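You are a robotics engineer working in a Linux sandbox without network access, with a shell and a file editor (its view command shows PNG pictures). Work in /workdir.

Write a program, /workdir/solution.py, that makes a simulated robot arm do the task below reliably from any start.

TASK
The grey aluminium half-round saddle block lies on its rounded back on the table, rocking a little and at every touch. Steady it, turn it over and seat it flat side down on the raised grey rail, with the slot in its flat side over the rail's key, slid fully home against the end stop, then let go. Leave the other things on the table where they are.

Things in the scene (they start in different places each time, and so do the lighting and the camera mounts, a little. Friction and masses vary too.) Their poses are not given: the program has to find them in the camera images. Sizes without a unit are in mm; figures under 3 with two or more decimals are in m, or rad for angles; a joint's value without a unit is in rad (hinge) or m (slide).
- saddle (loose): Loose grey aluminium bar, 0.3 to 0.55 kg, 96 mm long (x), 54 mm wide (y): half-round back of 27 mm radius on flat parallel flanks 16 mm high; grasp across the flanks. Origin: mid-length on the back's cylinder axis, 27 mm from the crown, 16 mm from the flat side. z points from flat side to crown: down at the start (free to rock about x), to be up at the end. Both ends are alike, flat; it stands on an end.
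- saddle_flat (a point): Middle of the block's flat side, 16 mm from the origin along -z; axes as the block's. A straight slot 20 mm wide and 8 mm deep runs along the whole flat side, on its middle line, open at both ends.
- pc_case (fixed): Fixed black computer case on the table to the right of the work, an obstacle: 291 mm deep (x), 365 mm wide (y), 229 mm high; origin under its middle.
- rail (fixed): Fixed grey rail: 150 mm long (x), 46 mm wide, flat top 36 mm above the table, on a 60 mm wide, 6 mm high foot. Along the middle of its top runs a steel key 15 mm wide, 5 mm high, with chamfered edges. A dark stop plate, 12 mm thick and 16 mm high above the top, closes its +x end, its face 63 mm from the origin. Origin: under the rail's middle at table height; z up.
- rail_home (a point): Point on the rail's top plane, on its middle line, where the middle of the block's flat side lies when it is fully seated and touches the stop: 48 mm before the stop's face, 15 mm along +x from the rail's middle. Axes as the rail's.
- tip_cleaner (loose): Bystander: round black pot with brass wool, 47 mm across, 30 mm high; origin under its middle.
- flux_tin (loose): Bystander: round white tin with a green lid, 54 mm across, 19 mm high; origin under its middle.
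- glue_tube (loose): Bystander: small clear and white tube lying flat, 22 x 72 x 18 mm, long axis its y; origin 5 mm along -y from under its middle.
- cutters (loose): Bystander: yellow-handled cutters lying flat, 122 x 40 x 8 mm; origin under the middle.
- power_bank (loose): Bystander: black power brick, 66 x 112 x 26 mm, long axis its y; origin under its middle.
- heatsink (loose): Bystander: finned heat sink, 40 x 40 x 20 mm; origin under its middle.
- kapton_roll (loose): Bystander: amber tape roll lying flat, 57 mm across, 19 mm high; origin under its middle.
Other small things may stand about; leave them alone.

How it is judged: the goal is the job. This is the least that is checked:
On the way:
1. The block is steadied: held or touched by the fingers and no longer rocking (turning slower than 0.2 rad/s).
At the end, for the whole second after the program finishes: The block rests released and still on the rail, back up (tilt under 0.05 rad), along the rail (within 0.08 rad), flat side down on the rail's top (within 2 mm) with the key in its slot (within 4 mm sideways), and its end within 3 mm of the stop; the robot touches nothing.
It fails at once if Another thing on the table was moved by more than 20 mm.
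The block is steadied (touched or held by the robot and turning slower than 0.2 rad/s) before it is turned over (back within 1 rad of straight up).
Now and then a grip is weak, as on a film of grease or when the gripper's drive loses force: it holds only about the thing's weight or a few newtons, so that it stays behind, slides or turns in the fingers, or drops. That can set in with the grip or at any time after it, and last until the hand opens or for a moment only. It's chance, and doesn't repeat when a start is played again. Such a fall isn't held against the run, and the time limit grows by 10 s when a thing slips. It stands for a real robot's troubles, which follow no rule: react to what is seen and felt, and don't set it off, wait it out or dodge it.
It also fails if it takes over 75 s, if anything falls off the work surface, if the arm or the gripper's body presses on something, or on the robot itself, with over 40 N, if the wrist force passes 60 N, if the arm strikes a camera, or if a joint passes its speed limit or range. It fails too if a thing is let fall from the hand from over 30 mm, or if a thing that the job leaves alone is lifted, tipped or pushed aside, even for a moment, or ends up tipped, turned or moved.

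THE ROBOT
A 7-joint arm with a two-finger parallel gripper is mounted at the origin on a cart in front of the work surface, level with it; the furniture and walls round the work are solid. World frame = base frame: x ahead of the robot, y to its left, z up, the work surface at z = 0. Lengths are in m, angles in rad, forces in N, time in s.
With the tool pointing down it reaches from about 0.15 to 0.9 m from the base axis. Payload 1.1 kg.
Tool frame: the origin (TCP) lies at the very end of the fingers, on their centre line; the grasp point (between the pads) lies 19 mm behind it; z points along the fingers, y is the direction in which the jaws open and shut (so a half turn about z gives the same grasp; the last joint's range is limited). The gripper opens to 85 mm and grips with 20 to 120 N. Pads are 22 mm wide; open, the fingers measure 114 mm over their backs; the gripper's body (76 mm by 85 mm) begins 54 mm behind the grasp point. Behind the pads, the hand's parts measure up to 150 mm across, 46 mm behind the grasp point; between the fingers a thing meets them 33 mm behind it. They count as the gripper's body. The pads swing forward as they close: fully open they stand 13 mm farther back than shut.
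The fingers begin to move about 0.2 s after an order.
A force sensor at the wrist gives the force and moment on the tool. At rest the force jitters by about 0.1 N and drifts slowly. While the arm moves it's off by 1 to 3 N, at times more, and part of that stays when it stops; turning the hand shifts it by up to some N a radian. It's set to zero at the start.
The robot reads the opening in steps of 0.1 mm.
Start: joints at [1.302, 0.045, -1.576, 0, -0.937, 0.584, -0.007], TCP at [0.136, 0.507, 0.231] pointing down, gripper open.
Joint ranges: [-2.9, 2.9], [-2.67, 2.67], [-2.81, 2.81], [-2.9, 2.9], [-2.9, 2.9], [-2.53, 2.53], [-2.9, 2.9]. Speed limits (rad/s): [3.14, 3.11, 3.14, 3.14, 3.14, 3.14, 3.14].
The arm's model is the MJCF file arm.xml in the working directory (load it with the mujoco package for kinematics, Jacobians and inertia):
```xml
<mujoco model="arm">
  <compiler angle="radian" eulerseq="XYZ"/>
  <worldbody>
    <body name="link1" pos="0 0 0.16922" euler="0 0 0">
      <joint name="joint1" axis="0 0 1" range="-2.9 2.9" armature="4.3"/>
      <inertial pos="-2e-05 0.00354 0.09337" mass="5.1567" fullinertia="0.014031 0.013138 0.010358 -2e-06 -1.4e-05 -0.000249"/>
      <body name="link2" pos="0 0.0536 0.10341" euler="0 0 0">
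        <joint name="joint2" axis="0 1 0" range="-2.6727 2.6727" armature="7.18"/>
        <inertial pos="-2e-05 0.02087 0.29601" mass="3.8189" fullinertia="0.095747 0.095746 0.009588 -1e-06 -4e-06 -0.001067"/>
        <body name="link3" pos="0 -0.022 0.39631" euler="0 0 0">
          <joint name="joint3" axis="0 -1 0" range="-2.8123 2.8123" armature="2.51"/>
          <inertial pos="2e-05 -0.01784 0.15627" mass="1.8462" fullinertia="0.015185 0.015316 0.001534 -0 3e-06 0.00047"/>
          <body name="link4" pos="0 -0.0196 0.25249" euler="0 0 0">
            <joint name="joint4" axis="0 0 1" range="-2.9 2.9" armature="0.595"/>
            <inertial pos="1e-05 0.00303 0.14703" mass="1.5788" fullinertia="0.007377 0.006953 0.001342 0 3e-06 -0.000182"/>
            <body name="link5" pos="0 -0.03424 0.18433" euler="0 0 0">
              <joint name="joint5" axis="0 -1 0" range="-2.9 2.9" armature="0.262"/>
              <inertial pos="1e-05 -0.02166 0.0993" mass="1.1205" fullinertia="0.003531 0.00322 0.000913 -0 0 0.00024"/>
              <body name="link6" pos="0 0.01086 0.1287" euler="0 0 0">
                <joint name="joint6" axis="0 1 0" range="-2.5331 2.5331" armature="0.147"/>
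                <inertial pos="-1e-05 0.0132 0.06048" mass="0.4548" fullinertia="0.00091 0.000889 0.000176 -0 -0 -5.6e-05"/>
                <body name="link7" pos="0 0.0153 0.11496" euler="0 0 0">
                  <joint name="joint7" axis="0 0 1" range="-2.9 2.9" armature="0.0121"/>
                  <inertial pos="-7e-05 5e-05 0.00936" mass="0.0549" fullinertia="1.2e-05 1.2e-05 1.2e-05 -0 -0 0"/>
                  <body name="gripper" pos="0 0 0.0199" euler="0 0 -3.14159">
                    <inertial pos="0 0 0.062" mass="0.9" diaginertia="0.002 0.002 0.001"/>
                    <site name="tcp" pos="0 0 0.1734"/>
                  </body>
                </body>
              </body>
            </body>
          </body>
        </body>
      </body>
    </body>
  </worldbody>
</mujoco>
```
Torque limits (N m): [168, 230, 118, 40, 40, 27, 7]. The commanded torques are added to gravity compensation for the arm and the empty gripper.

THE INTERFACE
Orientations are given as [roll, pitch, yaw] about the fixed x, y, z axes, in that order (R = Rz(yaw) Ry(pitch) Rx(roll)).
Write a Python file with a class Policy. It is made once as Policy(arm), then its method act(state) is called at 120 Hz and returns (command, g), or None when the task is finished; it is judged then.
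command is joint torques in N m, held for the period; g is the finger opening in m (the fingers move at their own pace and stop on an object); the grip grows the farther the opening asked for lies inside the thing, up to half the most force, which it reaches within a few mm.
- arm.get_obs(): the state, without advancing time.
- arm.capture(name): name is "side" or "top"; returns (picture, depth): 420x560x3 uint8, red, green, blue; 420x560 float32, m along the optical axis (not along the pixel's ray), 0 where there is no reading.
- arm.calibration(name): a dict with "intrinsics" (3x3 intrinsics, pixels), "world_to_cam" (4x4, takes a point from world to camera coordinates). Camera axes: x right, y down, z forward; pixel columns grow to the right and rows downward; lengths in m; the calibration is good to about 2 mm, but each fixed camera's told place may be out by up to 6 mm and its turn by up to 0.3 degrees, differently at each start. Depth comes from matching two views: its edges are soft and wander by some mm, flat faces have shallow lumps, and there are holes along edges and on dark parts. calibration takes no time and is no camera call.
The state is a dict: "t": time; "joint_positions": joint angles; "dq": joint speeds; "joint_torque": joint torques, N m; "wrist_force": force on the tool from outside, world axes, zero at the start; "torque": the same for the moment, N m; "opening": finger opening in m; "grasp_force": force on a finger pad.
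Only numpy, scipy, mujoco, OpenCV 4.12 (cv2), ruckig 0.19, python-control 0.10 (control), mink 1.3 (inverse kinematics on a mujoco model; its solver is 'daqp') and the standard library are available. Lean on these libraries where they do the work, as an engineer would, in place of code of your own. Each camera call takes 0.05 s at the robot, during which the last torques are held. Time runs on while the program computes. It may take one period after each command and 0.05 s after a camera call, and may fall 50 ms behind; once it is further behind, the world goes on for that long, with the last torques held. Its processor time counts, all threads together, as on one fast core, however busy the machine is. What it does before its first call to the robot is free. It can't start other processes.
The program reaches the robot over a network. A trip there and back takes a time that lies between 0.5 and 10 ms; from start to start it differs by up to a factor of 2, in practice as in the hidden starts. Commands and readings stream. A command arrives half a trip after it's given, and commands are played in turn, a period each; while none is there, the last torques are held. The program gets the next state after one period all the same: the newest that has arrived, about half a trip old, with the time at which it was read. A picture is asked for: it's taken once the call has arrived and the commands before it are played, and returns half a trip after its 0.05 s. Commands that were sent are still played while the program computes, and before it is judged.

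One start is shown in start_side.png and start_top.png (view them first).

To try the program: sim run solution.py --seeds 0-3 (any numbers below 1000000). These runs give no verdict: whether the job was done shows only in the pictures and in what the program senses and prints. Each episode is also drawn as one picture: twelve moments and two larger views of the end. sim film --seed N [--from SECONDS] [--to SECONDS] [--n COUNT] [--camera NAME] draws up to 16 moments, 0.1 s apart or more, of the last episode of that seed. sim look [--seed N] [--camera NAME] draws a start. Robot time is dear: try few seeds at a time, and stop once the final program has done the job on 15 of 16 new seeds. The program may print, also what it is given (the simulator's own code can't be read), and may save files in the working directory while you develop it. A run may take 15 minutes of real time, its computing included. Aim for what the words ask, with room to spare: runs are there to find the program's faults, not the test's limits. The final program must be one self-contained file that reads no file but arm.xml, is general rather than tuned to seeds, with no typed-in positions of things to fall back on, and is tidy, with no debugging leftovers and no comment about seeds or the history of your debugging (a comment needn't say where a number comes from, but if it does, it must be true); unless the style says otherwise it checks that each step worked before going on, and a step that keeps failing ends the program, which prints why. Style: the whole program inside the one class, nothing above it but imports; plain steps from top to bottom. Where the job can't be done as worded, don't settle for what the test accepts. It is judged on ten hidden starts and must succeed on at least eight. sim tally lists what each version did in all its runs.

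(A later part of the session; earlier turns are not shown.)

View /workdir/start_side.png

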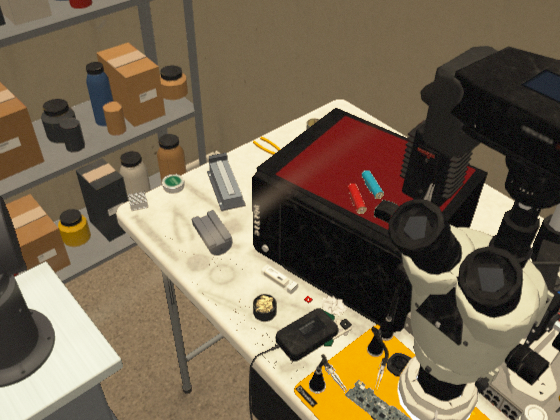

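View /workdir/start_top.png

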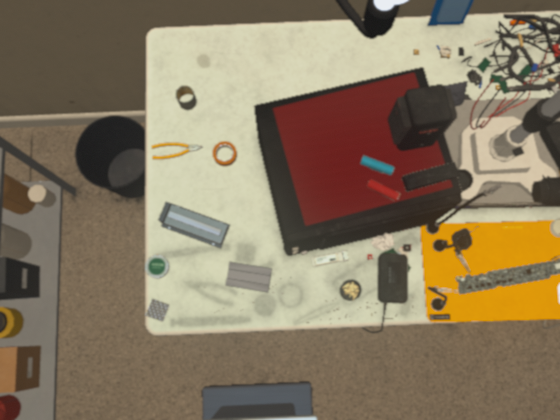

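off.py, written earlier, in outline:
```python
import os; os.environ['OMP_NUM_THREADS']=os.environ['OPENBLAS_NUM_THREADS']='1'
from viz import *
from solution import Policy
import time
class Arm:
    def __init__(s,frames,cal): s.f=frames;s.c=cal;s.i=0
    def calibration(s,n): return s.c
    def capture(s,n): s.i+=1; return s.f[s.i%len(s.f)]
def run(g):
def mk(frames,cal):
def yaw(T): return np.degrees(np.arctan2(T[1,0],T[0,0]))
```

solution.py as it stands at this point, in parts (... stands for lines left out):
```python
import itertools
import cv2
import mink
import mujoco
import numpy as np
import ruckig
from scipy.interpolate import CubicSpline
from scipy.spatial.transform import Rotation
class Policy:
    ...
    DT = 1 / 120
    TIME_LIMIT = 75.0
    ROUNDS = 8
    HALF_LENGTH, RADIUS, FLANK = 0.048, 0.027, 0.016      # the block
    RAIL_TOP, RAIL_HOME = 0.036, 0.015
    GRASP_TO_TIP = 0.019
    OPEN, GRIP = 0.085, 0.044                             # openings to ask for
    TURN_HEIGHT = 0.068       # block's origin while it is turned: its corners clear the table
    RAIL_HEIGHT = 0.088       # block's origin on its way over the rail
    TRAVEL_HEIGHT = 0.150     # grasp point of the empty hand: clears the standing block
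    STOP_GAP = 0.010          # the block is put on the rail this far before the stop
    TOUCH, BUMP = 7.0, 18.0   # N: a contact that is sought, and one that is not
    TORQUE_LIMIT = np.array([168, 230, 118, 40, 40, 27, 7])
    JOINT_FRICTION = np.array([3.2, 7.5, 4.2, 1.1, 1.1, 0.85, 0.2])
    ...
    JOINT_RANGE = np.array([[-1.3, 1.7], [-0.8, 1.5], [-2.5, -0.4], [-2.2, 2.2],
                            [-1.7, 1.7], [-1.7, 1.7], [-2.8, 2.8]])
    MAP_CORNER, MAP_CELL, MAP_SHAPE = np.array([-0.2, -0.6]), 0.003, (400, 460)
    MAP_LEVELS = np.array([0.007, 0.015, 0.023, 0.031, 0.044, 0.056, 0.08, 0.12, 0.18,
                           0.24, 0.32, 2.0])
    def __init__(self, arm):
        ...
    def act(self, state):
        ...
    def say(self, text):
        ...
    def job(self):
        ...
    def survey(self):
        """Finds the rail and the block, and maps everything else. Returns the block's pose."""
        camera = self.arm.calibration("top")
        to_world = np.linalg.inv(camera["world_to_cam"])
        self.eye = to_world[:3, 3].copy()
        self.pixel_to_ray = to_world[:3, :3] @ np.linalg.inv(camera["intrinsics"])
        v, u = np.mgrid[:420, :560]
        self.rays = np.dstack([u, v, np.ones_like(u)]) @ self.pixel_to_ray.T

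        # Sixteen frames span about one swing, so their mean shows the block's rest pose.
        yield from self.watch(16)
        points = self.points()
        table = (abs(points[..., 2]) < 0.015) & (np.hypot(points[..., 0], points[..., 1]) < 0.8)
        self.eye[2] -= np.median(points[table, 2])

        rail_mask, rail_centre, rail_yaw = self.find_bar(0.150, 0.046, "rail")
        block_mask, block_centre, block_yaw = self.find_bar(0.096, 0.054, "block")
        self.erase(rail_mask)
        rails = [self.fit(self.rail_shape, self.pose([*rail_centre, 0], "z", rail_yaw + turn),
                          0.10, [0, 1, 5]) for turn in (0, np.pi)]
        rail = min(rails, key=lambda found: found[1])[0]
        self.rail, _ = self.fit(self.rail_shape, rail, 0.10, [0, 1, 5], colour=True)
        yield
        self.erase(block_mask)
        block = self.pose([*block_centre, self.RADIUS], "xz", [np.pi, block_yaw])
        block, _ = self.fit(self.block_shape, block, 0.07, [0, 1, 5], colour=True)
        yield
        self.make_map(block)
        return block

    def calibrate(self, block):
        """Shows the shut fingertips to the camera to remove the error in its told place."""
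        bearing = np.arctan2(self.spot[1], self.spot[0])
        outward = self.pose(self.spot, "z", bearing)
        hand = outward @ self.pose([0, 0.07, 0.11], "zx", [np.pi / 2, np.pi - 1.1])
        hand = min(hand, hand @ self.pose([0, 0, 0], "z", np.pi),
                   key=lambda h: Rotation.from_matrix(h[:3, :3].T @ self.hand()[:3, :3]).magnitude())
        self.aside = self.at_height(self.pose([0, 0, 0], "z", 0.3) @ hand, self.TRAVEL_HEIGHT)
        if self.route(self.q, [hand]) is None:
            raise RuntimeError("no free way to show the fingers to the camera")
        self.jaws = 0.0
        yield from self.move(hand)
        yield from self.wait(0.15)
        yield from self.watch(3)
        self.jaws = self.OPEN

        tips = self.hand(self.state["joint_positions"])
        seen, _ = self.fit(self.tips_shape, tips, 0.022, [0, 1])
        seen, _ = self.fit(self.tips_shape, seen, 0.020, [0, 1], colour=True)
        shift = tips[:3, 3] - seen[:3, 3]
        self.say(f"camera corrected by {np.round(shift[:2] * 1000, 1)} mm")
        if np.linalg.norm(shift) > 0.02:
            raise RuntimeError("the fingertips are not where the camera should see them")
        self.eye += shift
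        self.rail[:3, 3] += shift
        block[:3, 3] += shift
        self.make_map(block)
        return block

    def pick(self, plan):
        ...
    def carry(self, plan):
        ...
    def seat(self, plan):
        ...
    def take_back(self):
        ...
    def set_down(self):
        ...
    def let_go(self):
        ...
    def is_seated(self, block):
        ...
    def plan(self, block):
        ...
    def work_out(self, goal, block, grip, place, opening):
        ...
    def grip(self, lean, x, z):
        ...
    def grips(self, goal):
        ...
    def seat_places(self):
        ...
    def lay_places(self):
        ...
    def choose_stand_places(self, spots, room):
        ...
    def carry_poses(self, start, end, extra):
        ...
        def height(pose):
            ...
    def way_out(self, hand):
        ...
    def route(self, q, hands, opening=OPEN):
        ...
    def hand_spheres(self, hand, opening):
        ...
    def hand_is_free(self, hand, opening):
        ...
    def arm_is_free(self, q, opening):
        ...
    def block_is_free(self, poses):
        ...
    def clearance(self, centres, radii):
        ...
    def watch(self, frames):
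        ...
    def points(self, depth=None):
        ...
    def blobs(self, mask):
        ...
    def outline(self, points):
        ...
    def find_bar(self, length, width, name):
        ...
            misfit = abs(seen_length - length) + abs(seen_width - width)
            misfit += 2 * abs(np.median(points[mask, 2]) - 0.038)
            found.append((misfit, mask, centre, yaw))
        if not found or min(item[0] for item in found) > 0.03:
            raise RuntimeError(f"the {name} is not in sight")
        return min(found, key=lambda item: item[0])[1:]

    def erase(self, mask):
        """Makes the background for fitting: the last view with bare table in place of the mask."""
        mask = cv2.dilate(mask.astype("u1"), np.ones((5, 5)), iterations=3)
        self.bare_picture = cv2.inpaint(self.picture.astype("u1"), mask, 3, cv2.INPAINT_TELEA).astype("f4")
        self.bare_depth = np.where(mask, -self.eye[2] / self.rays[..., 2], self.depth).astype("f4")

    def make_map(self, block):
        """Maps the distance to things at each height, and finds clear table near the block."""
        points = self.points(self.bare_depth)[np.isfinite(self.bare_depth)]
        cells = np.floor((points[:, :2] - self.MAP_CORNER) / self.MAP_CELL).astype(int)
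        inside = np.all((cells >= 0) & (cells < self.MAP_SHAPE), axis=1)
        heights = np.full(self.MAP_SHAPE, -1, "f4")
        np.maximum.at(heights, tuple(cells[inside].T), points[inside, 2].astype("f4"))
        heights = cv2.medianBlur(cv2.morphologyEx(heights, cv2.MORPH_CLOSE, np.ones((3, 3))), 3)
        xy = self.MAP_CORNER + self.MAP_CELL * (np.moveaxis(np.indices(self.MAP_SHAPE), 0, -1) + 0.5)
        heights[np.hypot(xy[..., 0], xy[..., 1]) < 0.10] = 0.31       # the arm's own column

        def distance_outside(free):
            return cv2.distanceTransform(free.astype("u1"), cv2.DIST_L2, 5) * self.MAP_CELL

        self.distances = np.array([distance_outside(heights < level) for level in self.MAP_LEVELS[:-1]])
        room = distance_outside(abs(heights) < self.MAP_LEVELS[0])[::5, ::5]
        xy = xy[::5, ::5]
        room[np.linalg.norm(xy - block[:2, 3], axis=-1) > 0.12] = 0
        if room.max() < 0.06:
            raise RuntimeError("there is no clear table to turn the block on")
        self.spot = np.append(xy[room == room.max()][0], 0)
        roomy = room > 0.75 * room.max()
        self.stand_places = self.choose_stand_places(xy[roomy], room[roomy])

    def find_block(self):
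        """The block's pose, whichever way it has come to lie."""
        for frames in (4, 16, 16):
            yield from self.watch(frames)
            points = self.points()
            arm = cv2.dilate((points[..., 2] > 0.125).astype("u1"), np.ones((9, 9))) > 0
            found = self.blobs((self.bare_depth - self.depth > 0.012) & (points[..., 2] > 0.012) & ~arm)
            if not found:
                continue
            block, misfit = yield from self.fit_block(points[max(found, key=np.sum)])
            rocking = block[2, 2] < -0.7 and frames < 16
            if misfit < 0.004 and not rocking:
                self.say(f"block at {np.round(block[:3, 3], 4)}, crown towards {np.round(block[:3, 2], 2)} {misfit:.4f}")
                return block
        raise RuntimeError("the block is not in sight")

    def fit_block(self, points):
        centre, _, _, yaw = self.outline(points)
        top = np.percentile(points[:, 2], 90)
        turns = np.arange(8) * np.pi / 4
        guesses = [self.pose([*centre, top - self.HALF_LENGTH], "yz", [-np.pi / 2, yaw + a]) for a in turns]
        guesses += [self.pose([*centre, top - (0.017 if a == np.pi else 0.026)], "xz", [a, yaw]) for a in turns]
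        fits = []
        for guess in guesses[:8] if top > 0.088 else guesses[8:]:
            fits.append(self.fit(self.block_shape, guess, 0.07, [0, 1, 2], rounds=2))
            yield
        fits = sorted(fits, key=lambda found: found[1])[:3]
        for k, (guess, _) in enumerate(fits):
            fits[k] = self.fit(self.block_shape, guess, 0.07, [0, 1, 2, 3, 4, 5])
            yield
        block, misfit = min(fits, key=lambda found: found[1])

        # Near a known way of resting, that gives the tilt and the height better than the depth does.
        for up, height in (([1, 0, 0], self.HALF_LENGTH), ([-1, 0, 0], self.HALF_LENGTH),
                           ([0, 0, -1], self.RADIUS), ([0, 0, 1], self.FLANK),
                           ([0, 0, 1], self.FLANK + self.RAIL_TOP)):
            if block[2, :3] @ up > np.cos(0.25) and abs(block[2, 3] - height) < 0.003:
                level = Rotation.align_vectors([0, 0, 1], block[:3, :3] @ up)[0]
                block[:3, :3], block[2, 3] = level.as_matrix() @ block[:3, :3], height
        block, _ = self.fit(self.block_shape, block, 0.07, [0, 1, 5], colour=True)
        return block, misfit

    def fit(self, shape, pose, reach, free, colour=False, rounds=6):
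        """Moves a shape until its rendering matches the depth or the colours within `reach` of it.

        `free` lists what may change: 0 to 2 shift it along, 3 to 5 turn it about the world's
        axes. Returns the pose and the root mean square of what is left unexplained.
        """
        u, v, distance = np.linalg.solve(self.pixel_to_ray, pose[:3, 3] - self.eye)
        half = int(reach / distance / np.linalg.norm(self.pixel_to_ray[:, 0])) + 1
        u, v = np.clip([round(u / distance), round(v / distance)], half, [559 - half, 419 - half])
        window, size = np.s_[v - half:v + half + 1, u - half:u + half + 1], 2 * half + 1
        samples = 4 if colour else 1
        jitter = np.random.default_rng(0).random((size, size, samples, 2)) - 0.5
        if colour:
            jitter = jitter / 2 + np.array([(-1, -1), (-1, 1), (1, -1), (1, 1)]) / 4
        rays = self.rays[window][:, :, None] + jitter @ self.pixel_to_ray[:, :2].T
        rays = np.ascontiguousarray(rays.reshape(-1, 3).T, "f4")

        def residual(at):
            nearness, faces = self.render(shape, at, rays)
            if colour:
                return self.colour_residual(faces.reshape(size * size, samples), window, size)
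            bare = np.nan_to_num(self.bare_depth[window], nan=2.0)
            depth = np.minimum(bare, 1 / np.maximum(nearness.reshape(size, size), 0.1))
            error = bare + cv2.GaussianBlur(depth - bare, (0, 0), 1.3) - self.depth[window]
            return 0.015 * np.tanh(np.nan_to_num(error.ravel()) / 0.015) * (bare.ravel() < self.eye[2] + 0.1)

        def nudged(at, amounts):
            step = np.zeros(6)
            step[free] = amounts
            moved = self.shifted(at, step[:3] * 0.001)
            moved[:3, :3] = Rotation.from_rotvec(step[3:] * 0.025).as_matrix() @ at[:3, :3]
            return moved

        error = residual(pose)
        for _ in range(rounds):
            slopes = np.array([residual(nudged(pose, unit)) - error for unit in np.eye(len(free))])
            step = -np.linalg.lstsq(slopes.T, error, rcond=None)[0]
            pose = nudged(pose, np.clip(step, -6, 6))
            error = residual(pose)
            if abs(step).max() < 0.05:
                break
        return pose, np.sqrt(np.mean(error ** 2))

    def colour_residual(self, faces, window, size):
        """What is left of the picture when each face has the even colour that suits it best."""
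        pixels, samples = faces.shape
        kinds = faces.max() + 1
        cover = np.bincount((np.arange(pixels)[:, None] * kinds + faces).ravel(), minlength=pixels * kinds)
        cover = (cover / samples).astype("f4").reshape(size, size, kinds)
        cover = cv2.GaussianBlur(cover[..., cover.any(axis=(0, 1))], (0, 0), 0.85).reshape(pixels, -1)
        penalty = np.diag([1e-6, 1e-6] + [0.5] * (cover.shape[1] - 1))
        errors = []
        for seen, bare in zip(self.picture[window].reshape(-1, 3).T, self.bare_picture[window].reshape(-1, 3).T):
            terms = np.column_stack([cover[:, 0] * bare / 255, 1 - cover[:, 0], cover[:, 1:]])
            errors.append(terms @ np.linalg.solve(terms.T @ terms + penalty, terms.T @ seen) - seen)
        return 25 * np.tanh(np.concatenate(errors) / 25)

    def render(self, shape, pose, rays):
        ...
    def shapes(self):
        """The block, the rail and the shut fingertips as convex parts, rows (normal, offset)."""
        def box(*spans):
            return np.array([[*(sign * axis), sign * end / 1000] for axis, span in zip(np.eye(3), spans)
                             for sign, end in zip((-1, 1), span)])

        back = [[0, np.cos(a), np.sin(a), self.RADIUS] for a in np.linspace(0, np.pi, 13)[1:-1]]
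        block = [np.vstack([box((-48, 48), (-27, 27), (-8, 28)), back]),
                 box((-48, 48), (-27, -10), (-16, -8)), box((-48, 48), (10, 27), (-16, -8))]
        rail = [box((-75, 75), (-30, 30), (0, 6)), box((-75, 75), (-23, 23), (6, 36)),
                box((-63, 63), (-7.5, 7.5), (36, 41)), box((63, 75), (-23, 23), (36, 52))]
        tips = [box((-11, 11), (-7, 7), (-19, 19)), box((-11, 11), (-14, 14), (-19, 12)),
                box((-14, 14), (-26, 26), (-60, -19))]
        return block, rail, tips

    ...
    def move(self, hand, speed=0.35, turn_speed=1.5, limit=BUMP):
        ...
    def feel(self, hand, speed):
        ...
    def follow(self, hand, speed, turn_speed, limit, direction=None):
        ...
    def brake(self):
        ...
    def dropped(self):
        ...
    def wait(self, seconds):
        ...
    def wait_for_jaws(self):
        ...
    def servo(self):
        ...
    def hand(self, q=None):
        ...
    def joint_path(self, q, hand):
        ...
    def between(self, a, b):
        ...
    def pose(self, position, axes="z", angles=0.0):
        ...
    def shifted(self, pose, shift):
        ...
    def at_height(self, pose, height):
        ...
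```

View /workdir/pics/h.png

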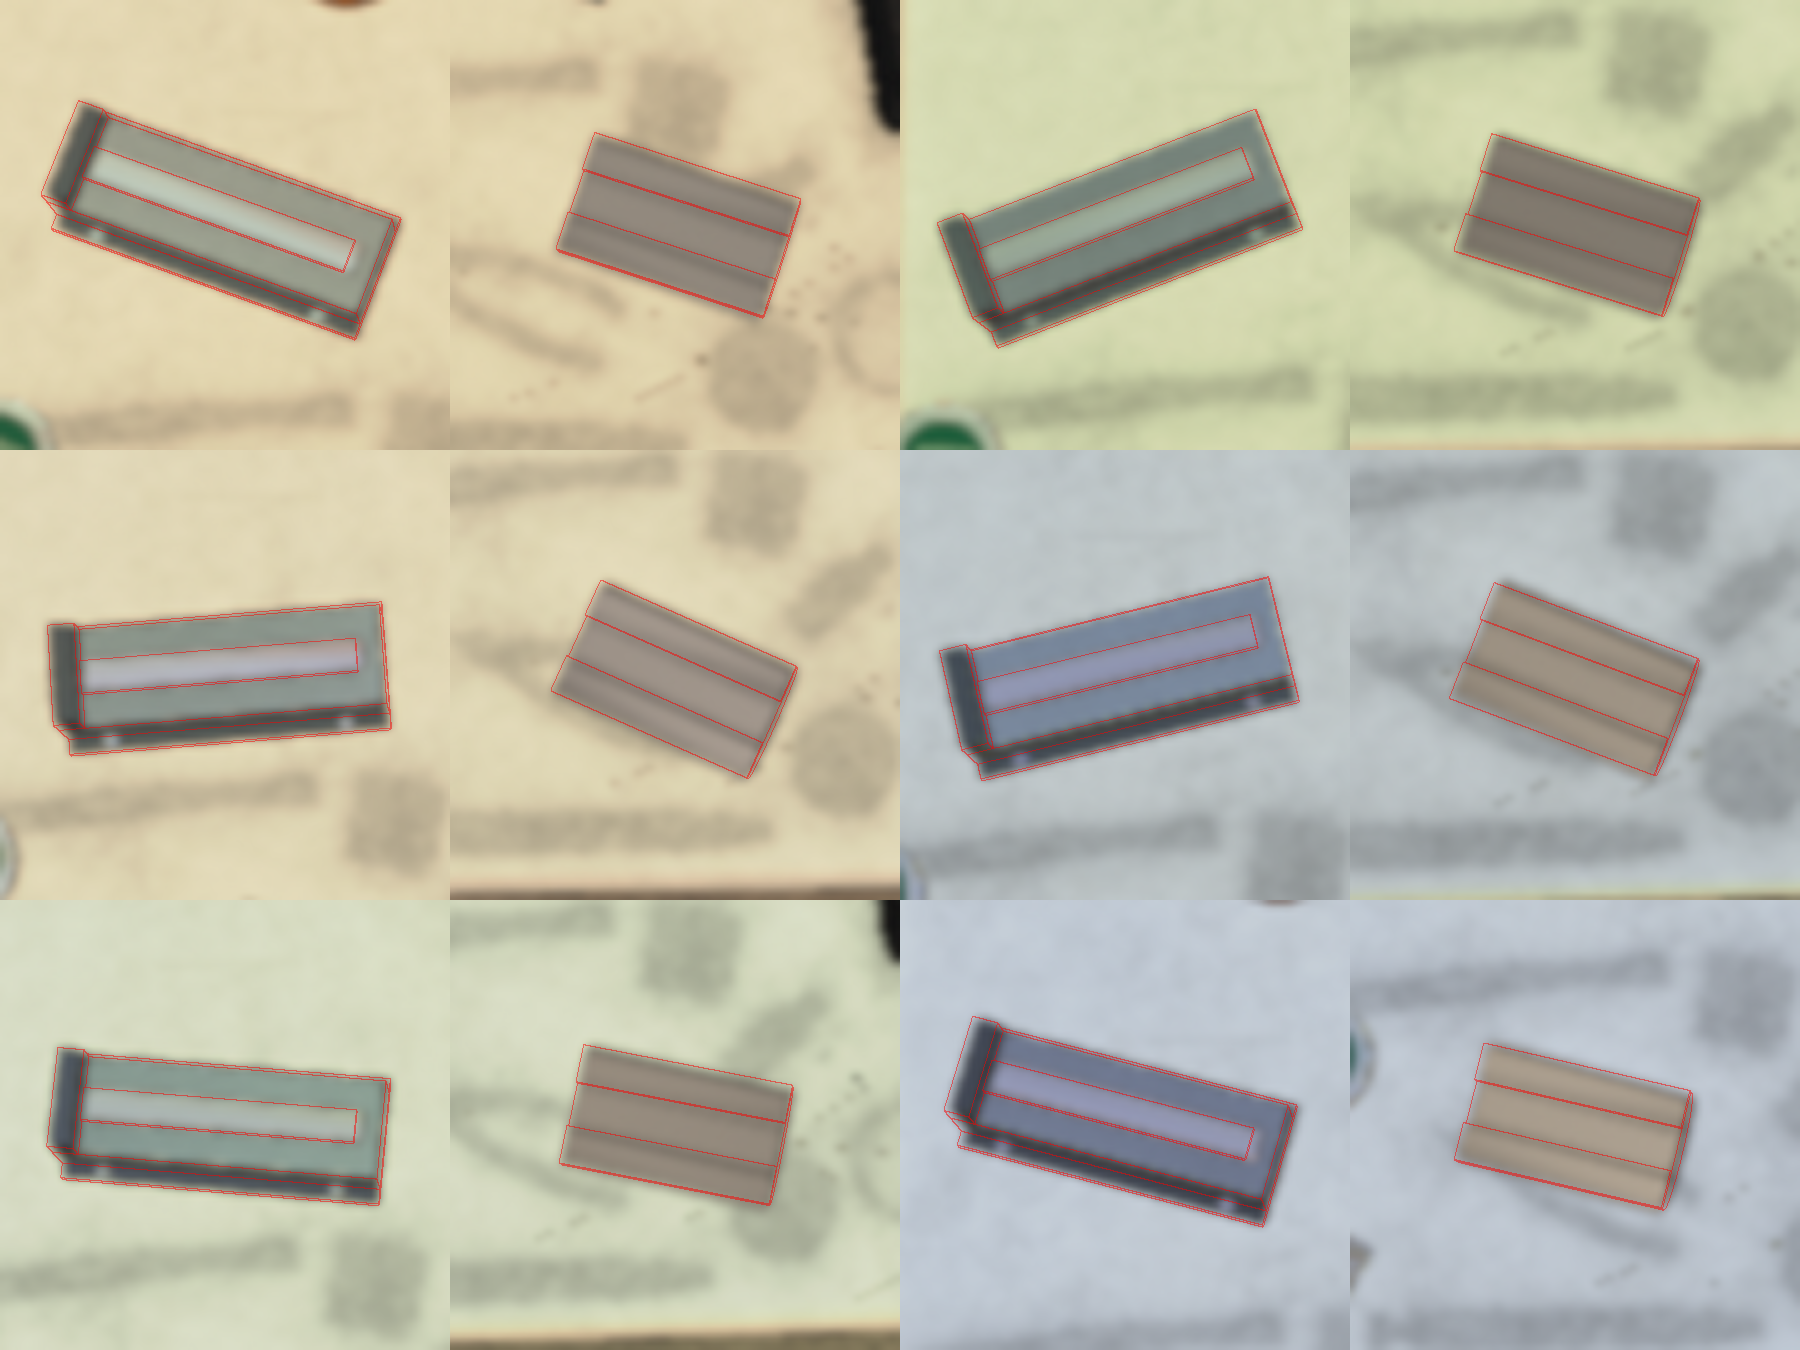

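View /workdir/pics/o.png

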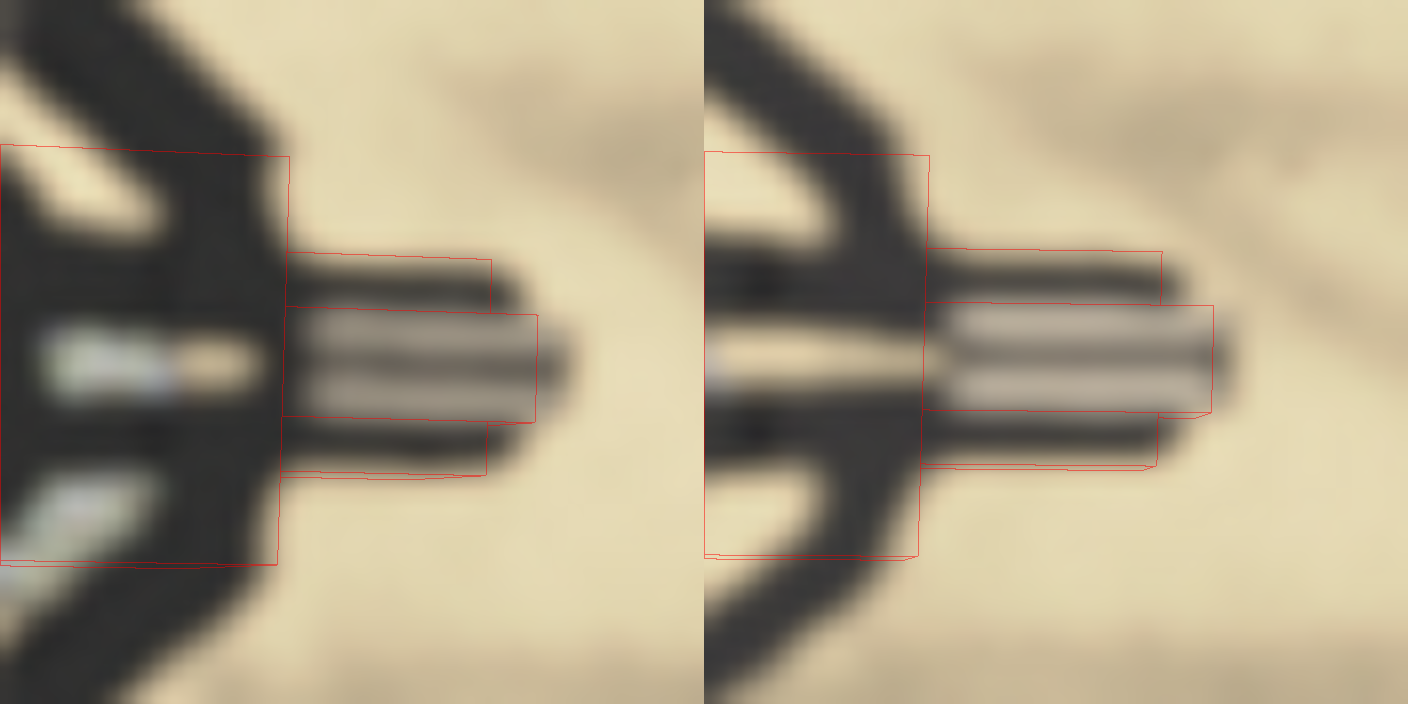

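```bash
cd /workdir; cat > tips.py <<'E'
from off import *
from scipy.optimize import minimize
log,caps=pickle.load(open(sorted(glob.glob('data/t1*'))[-1],'rb'))
p,b=mk([caps[0]['top']],caps[0]['top_cal'])
def box(*spans):
    return np.array([[*(sign * axis), sign * end / 1000] for axis, span in zip(np.eye(3), spans) for sign, end in zip((-1, 1), span)])
def shape(x): return [box((-11,11),(-1,1),(x[0],19)),box((-11,11),(-x[1],-1),(x[0],19)),box((-11,11),(1,x[1]),(x[0],19)),box((-x[2],x[2]),(-x[3],x[3]),(x[0],x[4])),box((-11,11),(-x[5],x[5]),(-50,x[0]))]
def go(x,show=False):
    e=0;ims=[]
    for c in caps[2:4]:
        p.arm.f=[c['top']];run(p.watch(1));tips=p.hand(c['st']['joint_positions'])
        T=p.shifted(tips,[.0045,.002,0])
        s2,e2=p.fit(shape(x),T,.02,[0,1],colour=True);e+=e2
        if show: print((tips-s2)[:3,3],e2);ims.append(overlay(p,shape(x),s2,22,16))
    if show: cv2.imwrite('pics/o.png',np.hstack(ims))
    return e
x=np.array([-18.5,7,8,13,15,14.])
r=minimize(go,x,method='Nelder-Mead',options=dict(maxfev=250,initial_simplex=np.vstack([x,x+np.eye(6)])));print(r.x);go(r.x,True)
E
python tips.py
```

View /workdir/pics/o.png

```text
[-17.831    7.3278   7.898   12.5892  13.1275  15.8821]
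[-0.0044 -0.0028  0.    ] 8.881625757539947
[-0.0045 -0.0022  0.    ] 7.108337917451985
```

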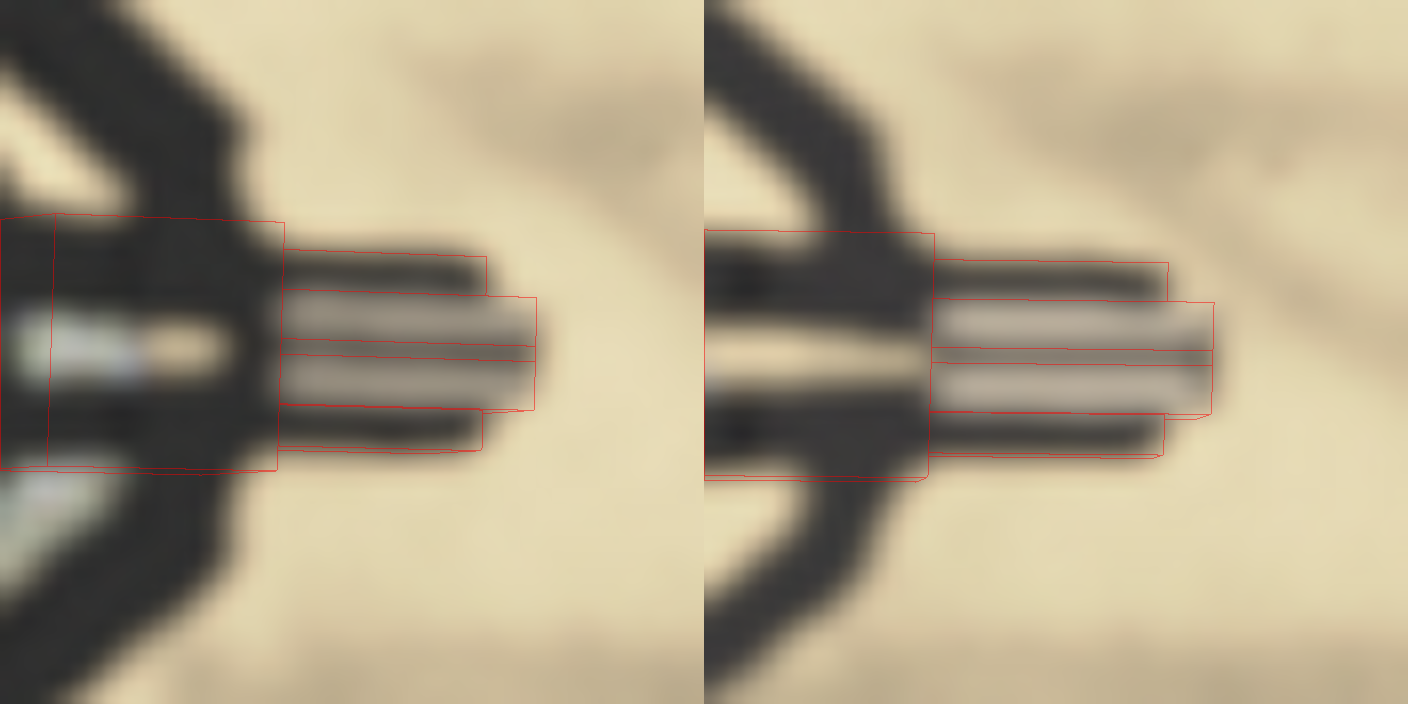

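```bash
cd /workdir; python - <<'E'
s=open('solution.py').read()
def R(a,b):
    global s
    assert a in s,a
    s=s.replace(a,b)
R('''        tips = [box((-11, 11), (-7, 7), (-19, 19)), box((-11, 11), (-14, 14), (-19, 12)),
                box((-14, 14), (-26, 26), (-60, -19))]
''','''        tips = [box((-11, 11), span, (-18, 19)) for span in ((-7.3, -1), (-1, 1), (1, 7.3))]
        tips += [box((-8, 8), (-12.6, 12.6), (-18, 13)), box((-11, 11), (-16, 16), (-50, -18))]
''')
R('''        self.erase(rail_mask)
        rails = [self.fit(self.rail_shape, self.pose([*rail_centre, 0], "z", rail_yaw + turn),
                          0.10, [0, 1, 5]) for turn in (0, np.pi)]
        rail = min(rails, key=lambda found: found[1])[0]
        self.rail, _ = self.fit(self.rail_shape, rail, 0.10, [0, 1, 5], colour=True)
        yield
        self.erase(block_mask)
''','''        no_rail = self.view_without(rail_mask)
        rails = [self.fit(self.rail_shape, self.pose([*rail_centre, 0], "z", rail_yaw + turn),
                          no_rail, 0.10, [0, 1, 5]) for turn in (0, np.pi)]
        rail = min(rails, key=lambda found: found[1])[0]
        self.rail, _ = self.fit(self.rail_shape, rail, no_rail, 0.10, [0, 1, 5], colour=True)
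        yield
        self.no_block = self.view_without(block_mask)
''')
R("self.fit(self.block_shape, block, 0.07","self.fit(self.block_shape, block, self.no_block, 0.07")
R("self.fit(self.block_shape, guess, 0.07","self.fit(self.block_shape, guess, self.no_block, 0.07")
R("        self.jaws = 0.0\n","        no_hand = self.picture, self.depth\n        self.jaws = 0.0\n")
R("tips, 0.022,","tips, no_hand, 0.022,");R("seen, 0.020,","seen, no_hand, 0.020,")
R('''    def erase(self, mask):
        """Makes the background for fitting: the last view with bare table in place of the mask."""
''','''    def view_without(self, mask):
        """The last view (picture, depth) with bare table in place of the masked thing."""
''')
R('''        self.bare_picture = cv2.inpaint(self.picture.astype("u1"), mask, 3, cv2.INPAINT_TELEA).astype("f4")
        self.bare_depth = np.where(mask, -self.eye[2] / self.rays[..., 2], self.depth).astype("f4")
''','''        return (cv2.inpaint(self.picture.astype("u1"), mask, 3, cv2.INPAINT_TELEA).astype("f4"),
                np.where(mask, -self.eye[2] / self.rays[..., 2], self.depth).astype("f4"))
''')
R("self.points(self.bare_depth)[np.isfinite(self.bare_depth)]","self.points(self.no_block[1])[np.isfinite(self.no_block[1])]")
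R("(self.bare_depth - self.depth","(self.no_block[1] - self.depth")
R("def fit(self, shape, pose, reach","def fit(self, shape, pose, behind, reach")
R("self.colour_residual(faces.reshape(size * size, samples), window, size)","self.colour_residual(faces.reshape(-1, samples), self.picture[window], behind[0][window])")
R("np.nan_to_num(self.bare_depth[window]","np.nan_to_num(behind[1][window]")
R("def colour_residual(self, faces, window, size)","def colour_residual(self, faces, picture, behind)")
R('.reshape(size, size, kinds)','.reshape(*picture.shape[:2], kinds)')
R("zip(self.picture[window].reshape(-1, 3).T, self.bare_picture[window].reshape(-1, 3).T)","zip(picture.reshape(-1, 3).T, behind.reshape(-1, 3).T)")
open('solution.py','w').write(s)
E
cat > dry.py <<'E'
from off import *
def prep(d):
    p,b=mk(d['top'],d['top_cal'])
    bearing=np.arctan2(p.spot[1],p.spot[0])
    g=p.calibrate(b)
    try:
        while np.abs(p.dq).max()==0 or 1:
            p.force=np.zeros(3);next(g)
            if p.arm.i>16: break
    except Exception as e: print('E',e)
    return p,b
def show(p,b):
    t=time.time()
    try: pl=run(p.plan(b))
    except RuntimeError as e: print('   NONE %.2f'%(time.time()-t));return None
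    t=time.time()-t
    lean=lambda h: '%.0f/%.0f'%(np.degrees(np.arccos(-h[2,2])),np.degrees(np.arctan2(-h[1,2],-h[0,2])))
    print('  ',pl['goal'],'%.2fs'%t,pl['opening'],'cost %.1f'%pl['cost'],lean(pl['approach'][-1]),lean(pl['place']),pl['place'][:3,3],[round(h[2,3],3).item() for h in pl['carry']]);return pl
if __name__=='__main__':
  for d in load():
    p,b=prep(d);print(p.q)
    show(p,b);p.q=p.joint_path(p.q,p.aside)[-1];show(p,p.stand_places[0])
E
python dry.py
```

```text
[ 0.8381  0.5689 -1.6548 -0.7385 -1.0566  0.7161 -0.6435]
   stand 0.11s 0.085 cost 4.1 60/72 30/-96 [ 0.4459 -0.0045  0.067 ] [0.074, 0.087]
   seat 0.18s 0.085 cost 3.9 75/84 15/-110 [0.6236 0.0864 0.052 ] [0.068, 0.088, 0.088]
[ 0.8072  0.567  -1.6576 -0.7374 -1.0567  0.7161 -0.6421]
   stand 0.16s 0.085 cost 4.0 60/72 30/-98 [0.4607 0.0256 0.067 ] [0.074, 0.087]
   seat 0.15s 0.085 cost 4.4 75/82 15/-69 [0.6    0.1185 0.052 ] [0.068, 0.088, 0.088]
[ 0.7263  0.5437 -1.6923 -0.723  -1.0573  0.7161 -0.6238]
   stand 0.22s 0.085 cost 4.3 60/66 30/-92 [0.4463 0.0105 0.067 ] [0.074, 0.087]
   seat 0.20s 0.085 cost 3.9 75/88 15/-86 [0.5832 0.0639 0.052 ] [0.068, 0.088, 0.088]
[ 0.7757  0.5659 -1.6593 -0.7367 -1.0567  0.7161 -0.6412]
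   stand 0.19s 0.085 cost 4.0 60/68 30/-111 [0.4594 0.0109 0.067 ] [0.074, 0.087]
   seat 0.17s 0.085 cost 4.4 75/69 15/-78 [0.5994 0.0714 0.052 ] [0.068, 0.088, 0.088]
[ 0.8683  0.5715 -1.6509 -0.74   -1.0566  0.7161 -0.6455]
   stand 0.21s 0.085 cost 4.0 60/77 30/-94 [0.4461 0.0105 0.067 ] [0.074, 0.087]
   seat 0.16s 0.085 cost 4.0 75/86 15/-97 [0.5969 0.0605 0.052 ] [0.068, 0.088, 0.088]
[ 0.7757  0.5659 -1.6593 -0.7367 -1.0567  0.7161 -0.6412]
   stand 0.16s 0.085 cost 4.0 60/76 30/-111 [ 0.4594 -0.0041  0.067 ] [0.074, 0.087]
   seat 0.21s 0.085 cost 4.0 75/69 15/-106 [0.6314 0.0993 0.052 ] [0.068, 0.088, 0.088]
[ 0.7435  0.5654 -1.66   -0.7364 -1.0567  0.7161 -0.6408]
   stand 0.16s 0.085 cost 4.1 60/71 30/-113 [ 0.4592 -0.004   0.067 ] [0.074, 0.087]
   seat 0.20s 0.085 cost 4.1 75/67 15/-95 [0.6054 0.0744 0.052 ] [0.068, 0.088, 0.088]
[ 0.7586  0.5883 -1.6256 -0.7498 -1.0563  0.7163 -0.6585]
   stand 0.16s 0.085 cost 3.8 60/80 30/-111 [0.4744 0.0109 0.067 ] [0.074, 0.087]
   seat 0.20s 0.085 cost 4.6 75/69 15/-72 [0.6187 0.0638 0.052 ] [0.068, 0.088, 0.088]
[ 0.7435  0.5654 -1.66   -0.7364 -1.0567  0.7161 -0.6408]
   stand 0.14s 0.085 cost 3.8 60/81 30/-101 [ 0.4603 -0.0044  0.067 ] [0.074, 0.087]
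   seat 0.21s 0.085 cost 4.5 75/79 15/-69 [0.5946 0.0609 0.052 ] [0.068, 0.088, 0.088]
[ 0.7893  0.5894 -1.6239 -0.7504 -1.0563  0.7163 -0.6594]
   stand 0.16s 0.085 cost 3.7 60/85 30/-109 [0.4745 0.0258 0.067 ] [0.074, 0.087]
   seat 0.22s 0.085 cost 4.4 75/71 15/-77 [0.6284 0.0732 0.052 ] [0.068, 0.088, 0.088]
[ 0.7435  0.5654 -1.66   -0.7364 -1.0567  0.7161 -0.6408]
   stand 0.14s 0.085 cost 3.8 60/85 30/-90 [0.4465 0.0255 0.067 ] [0.074, 0.087]
   seat 0.21s 0.085 cost 4.3 75/90 15/-69 [0.5877 0.0709 0.052 ] [0.068, 0.088, 0.088]
[ 0.7601  0.5434 -1.6927 -0.7228 -1.0573  0.7161 -0.6236]
   stand 0.15s 0.085 cost 4.1 60/67 30/-113 [ 0.4442 -0.004   0.067 ] [0.074, 0.087]
   seat 0.17s 0.085 cost 4.0 75/67 15/-109 [0.6052 0.0648 0.052 ] [0.068, 0.088, 0.088]
```

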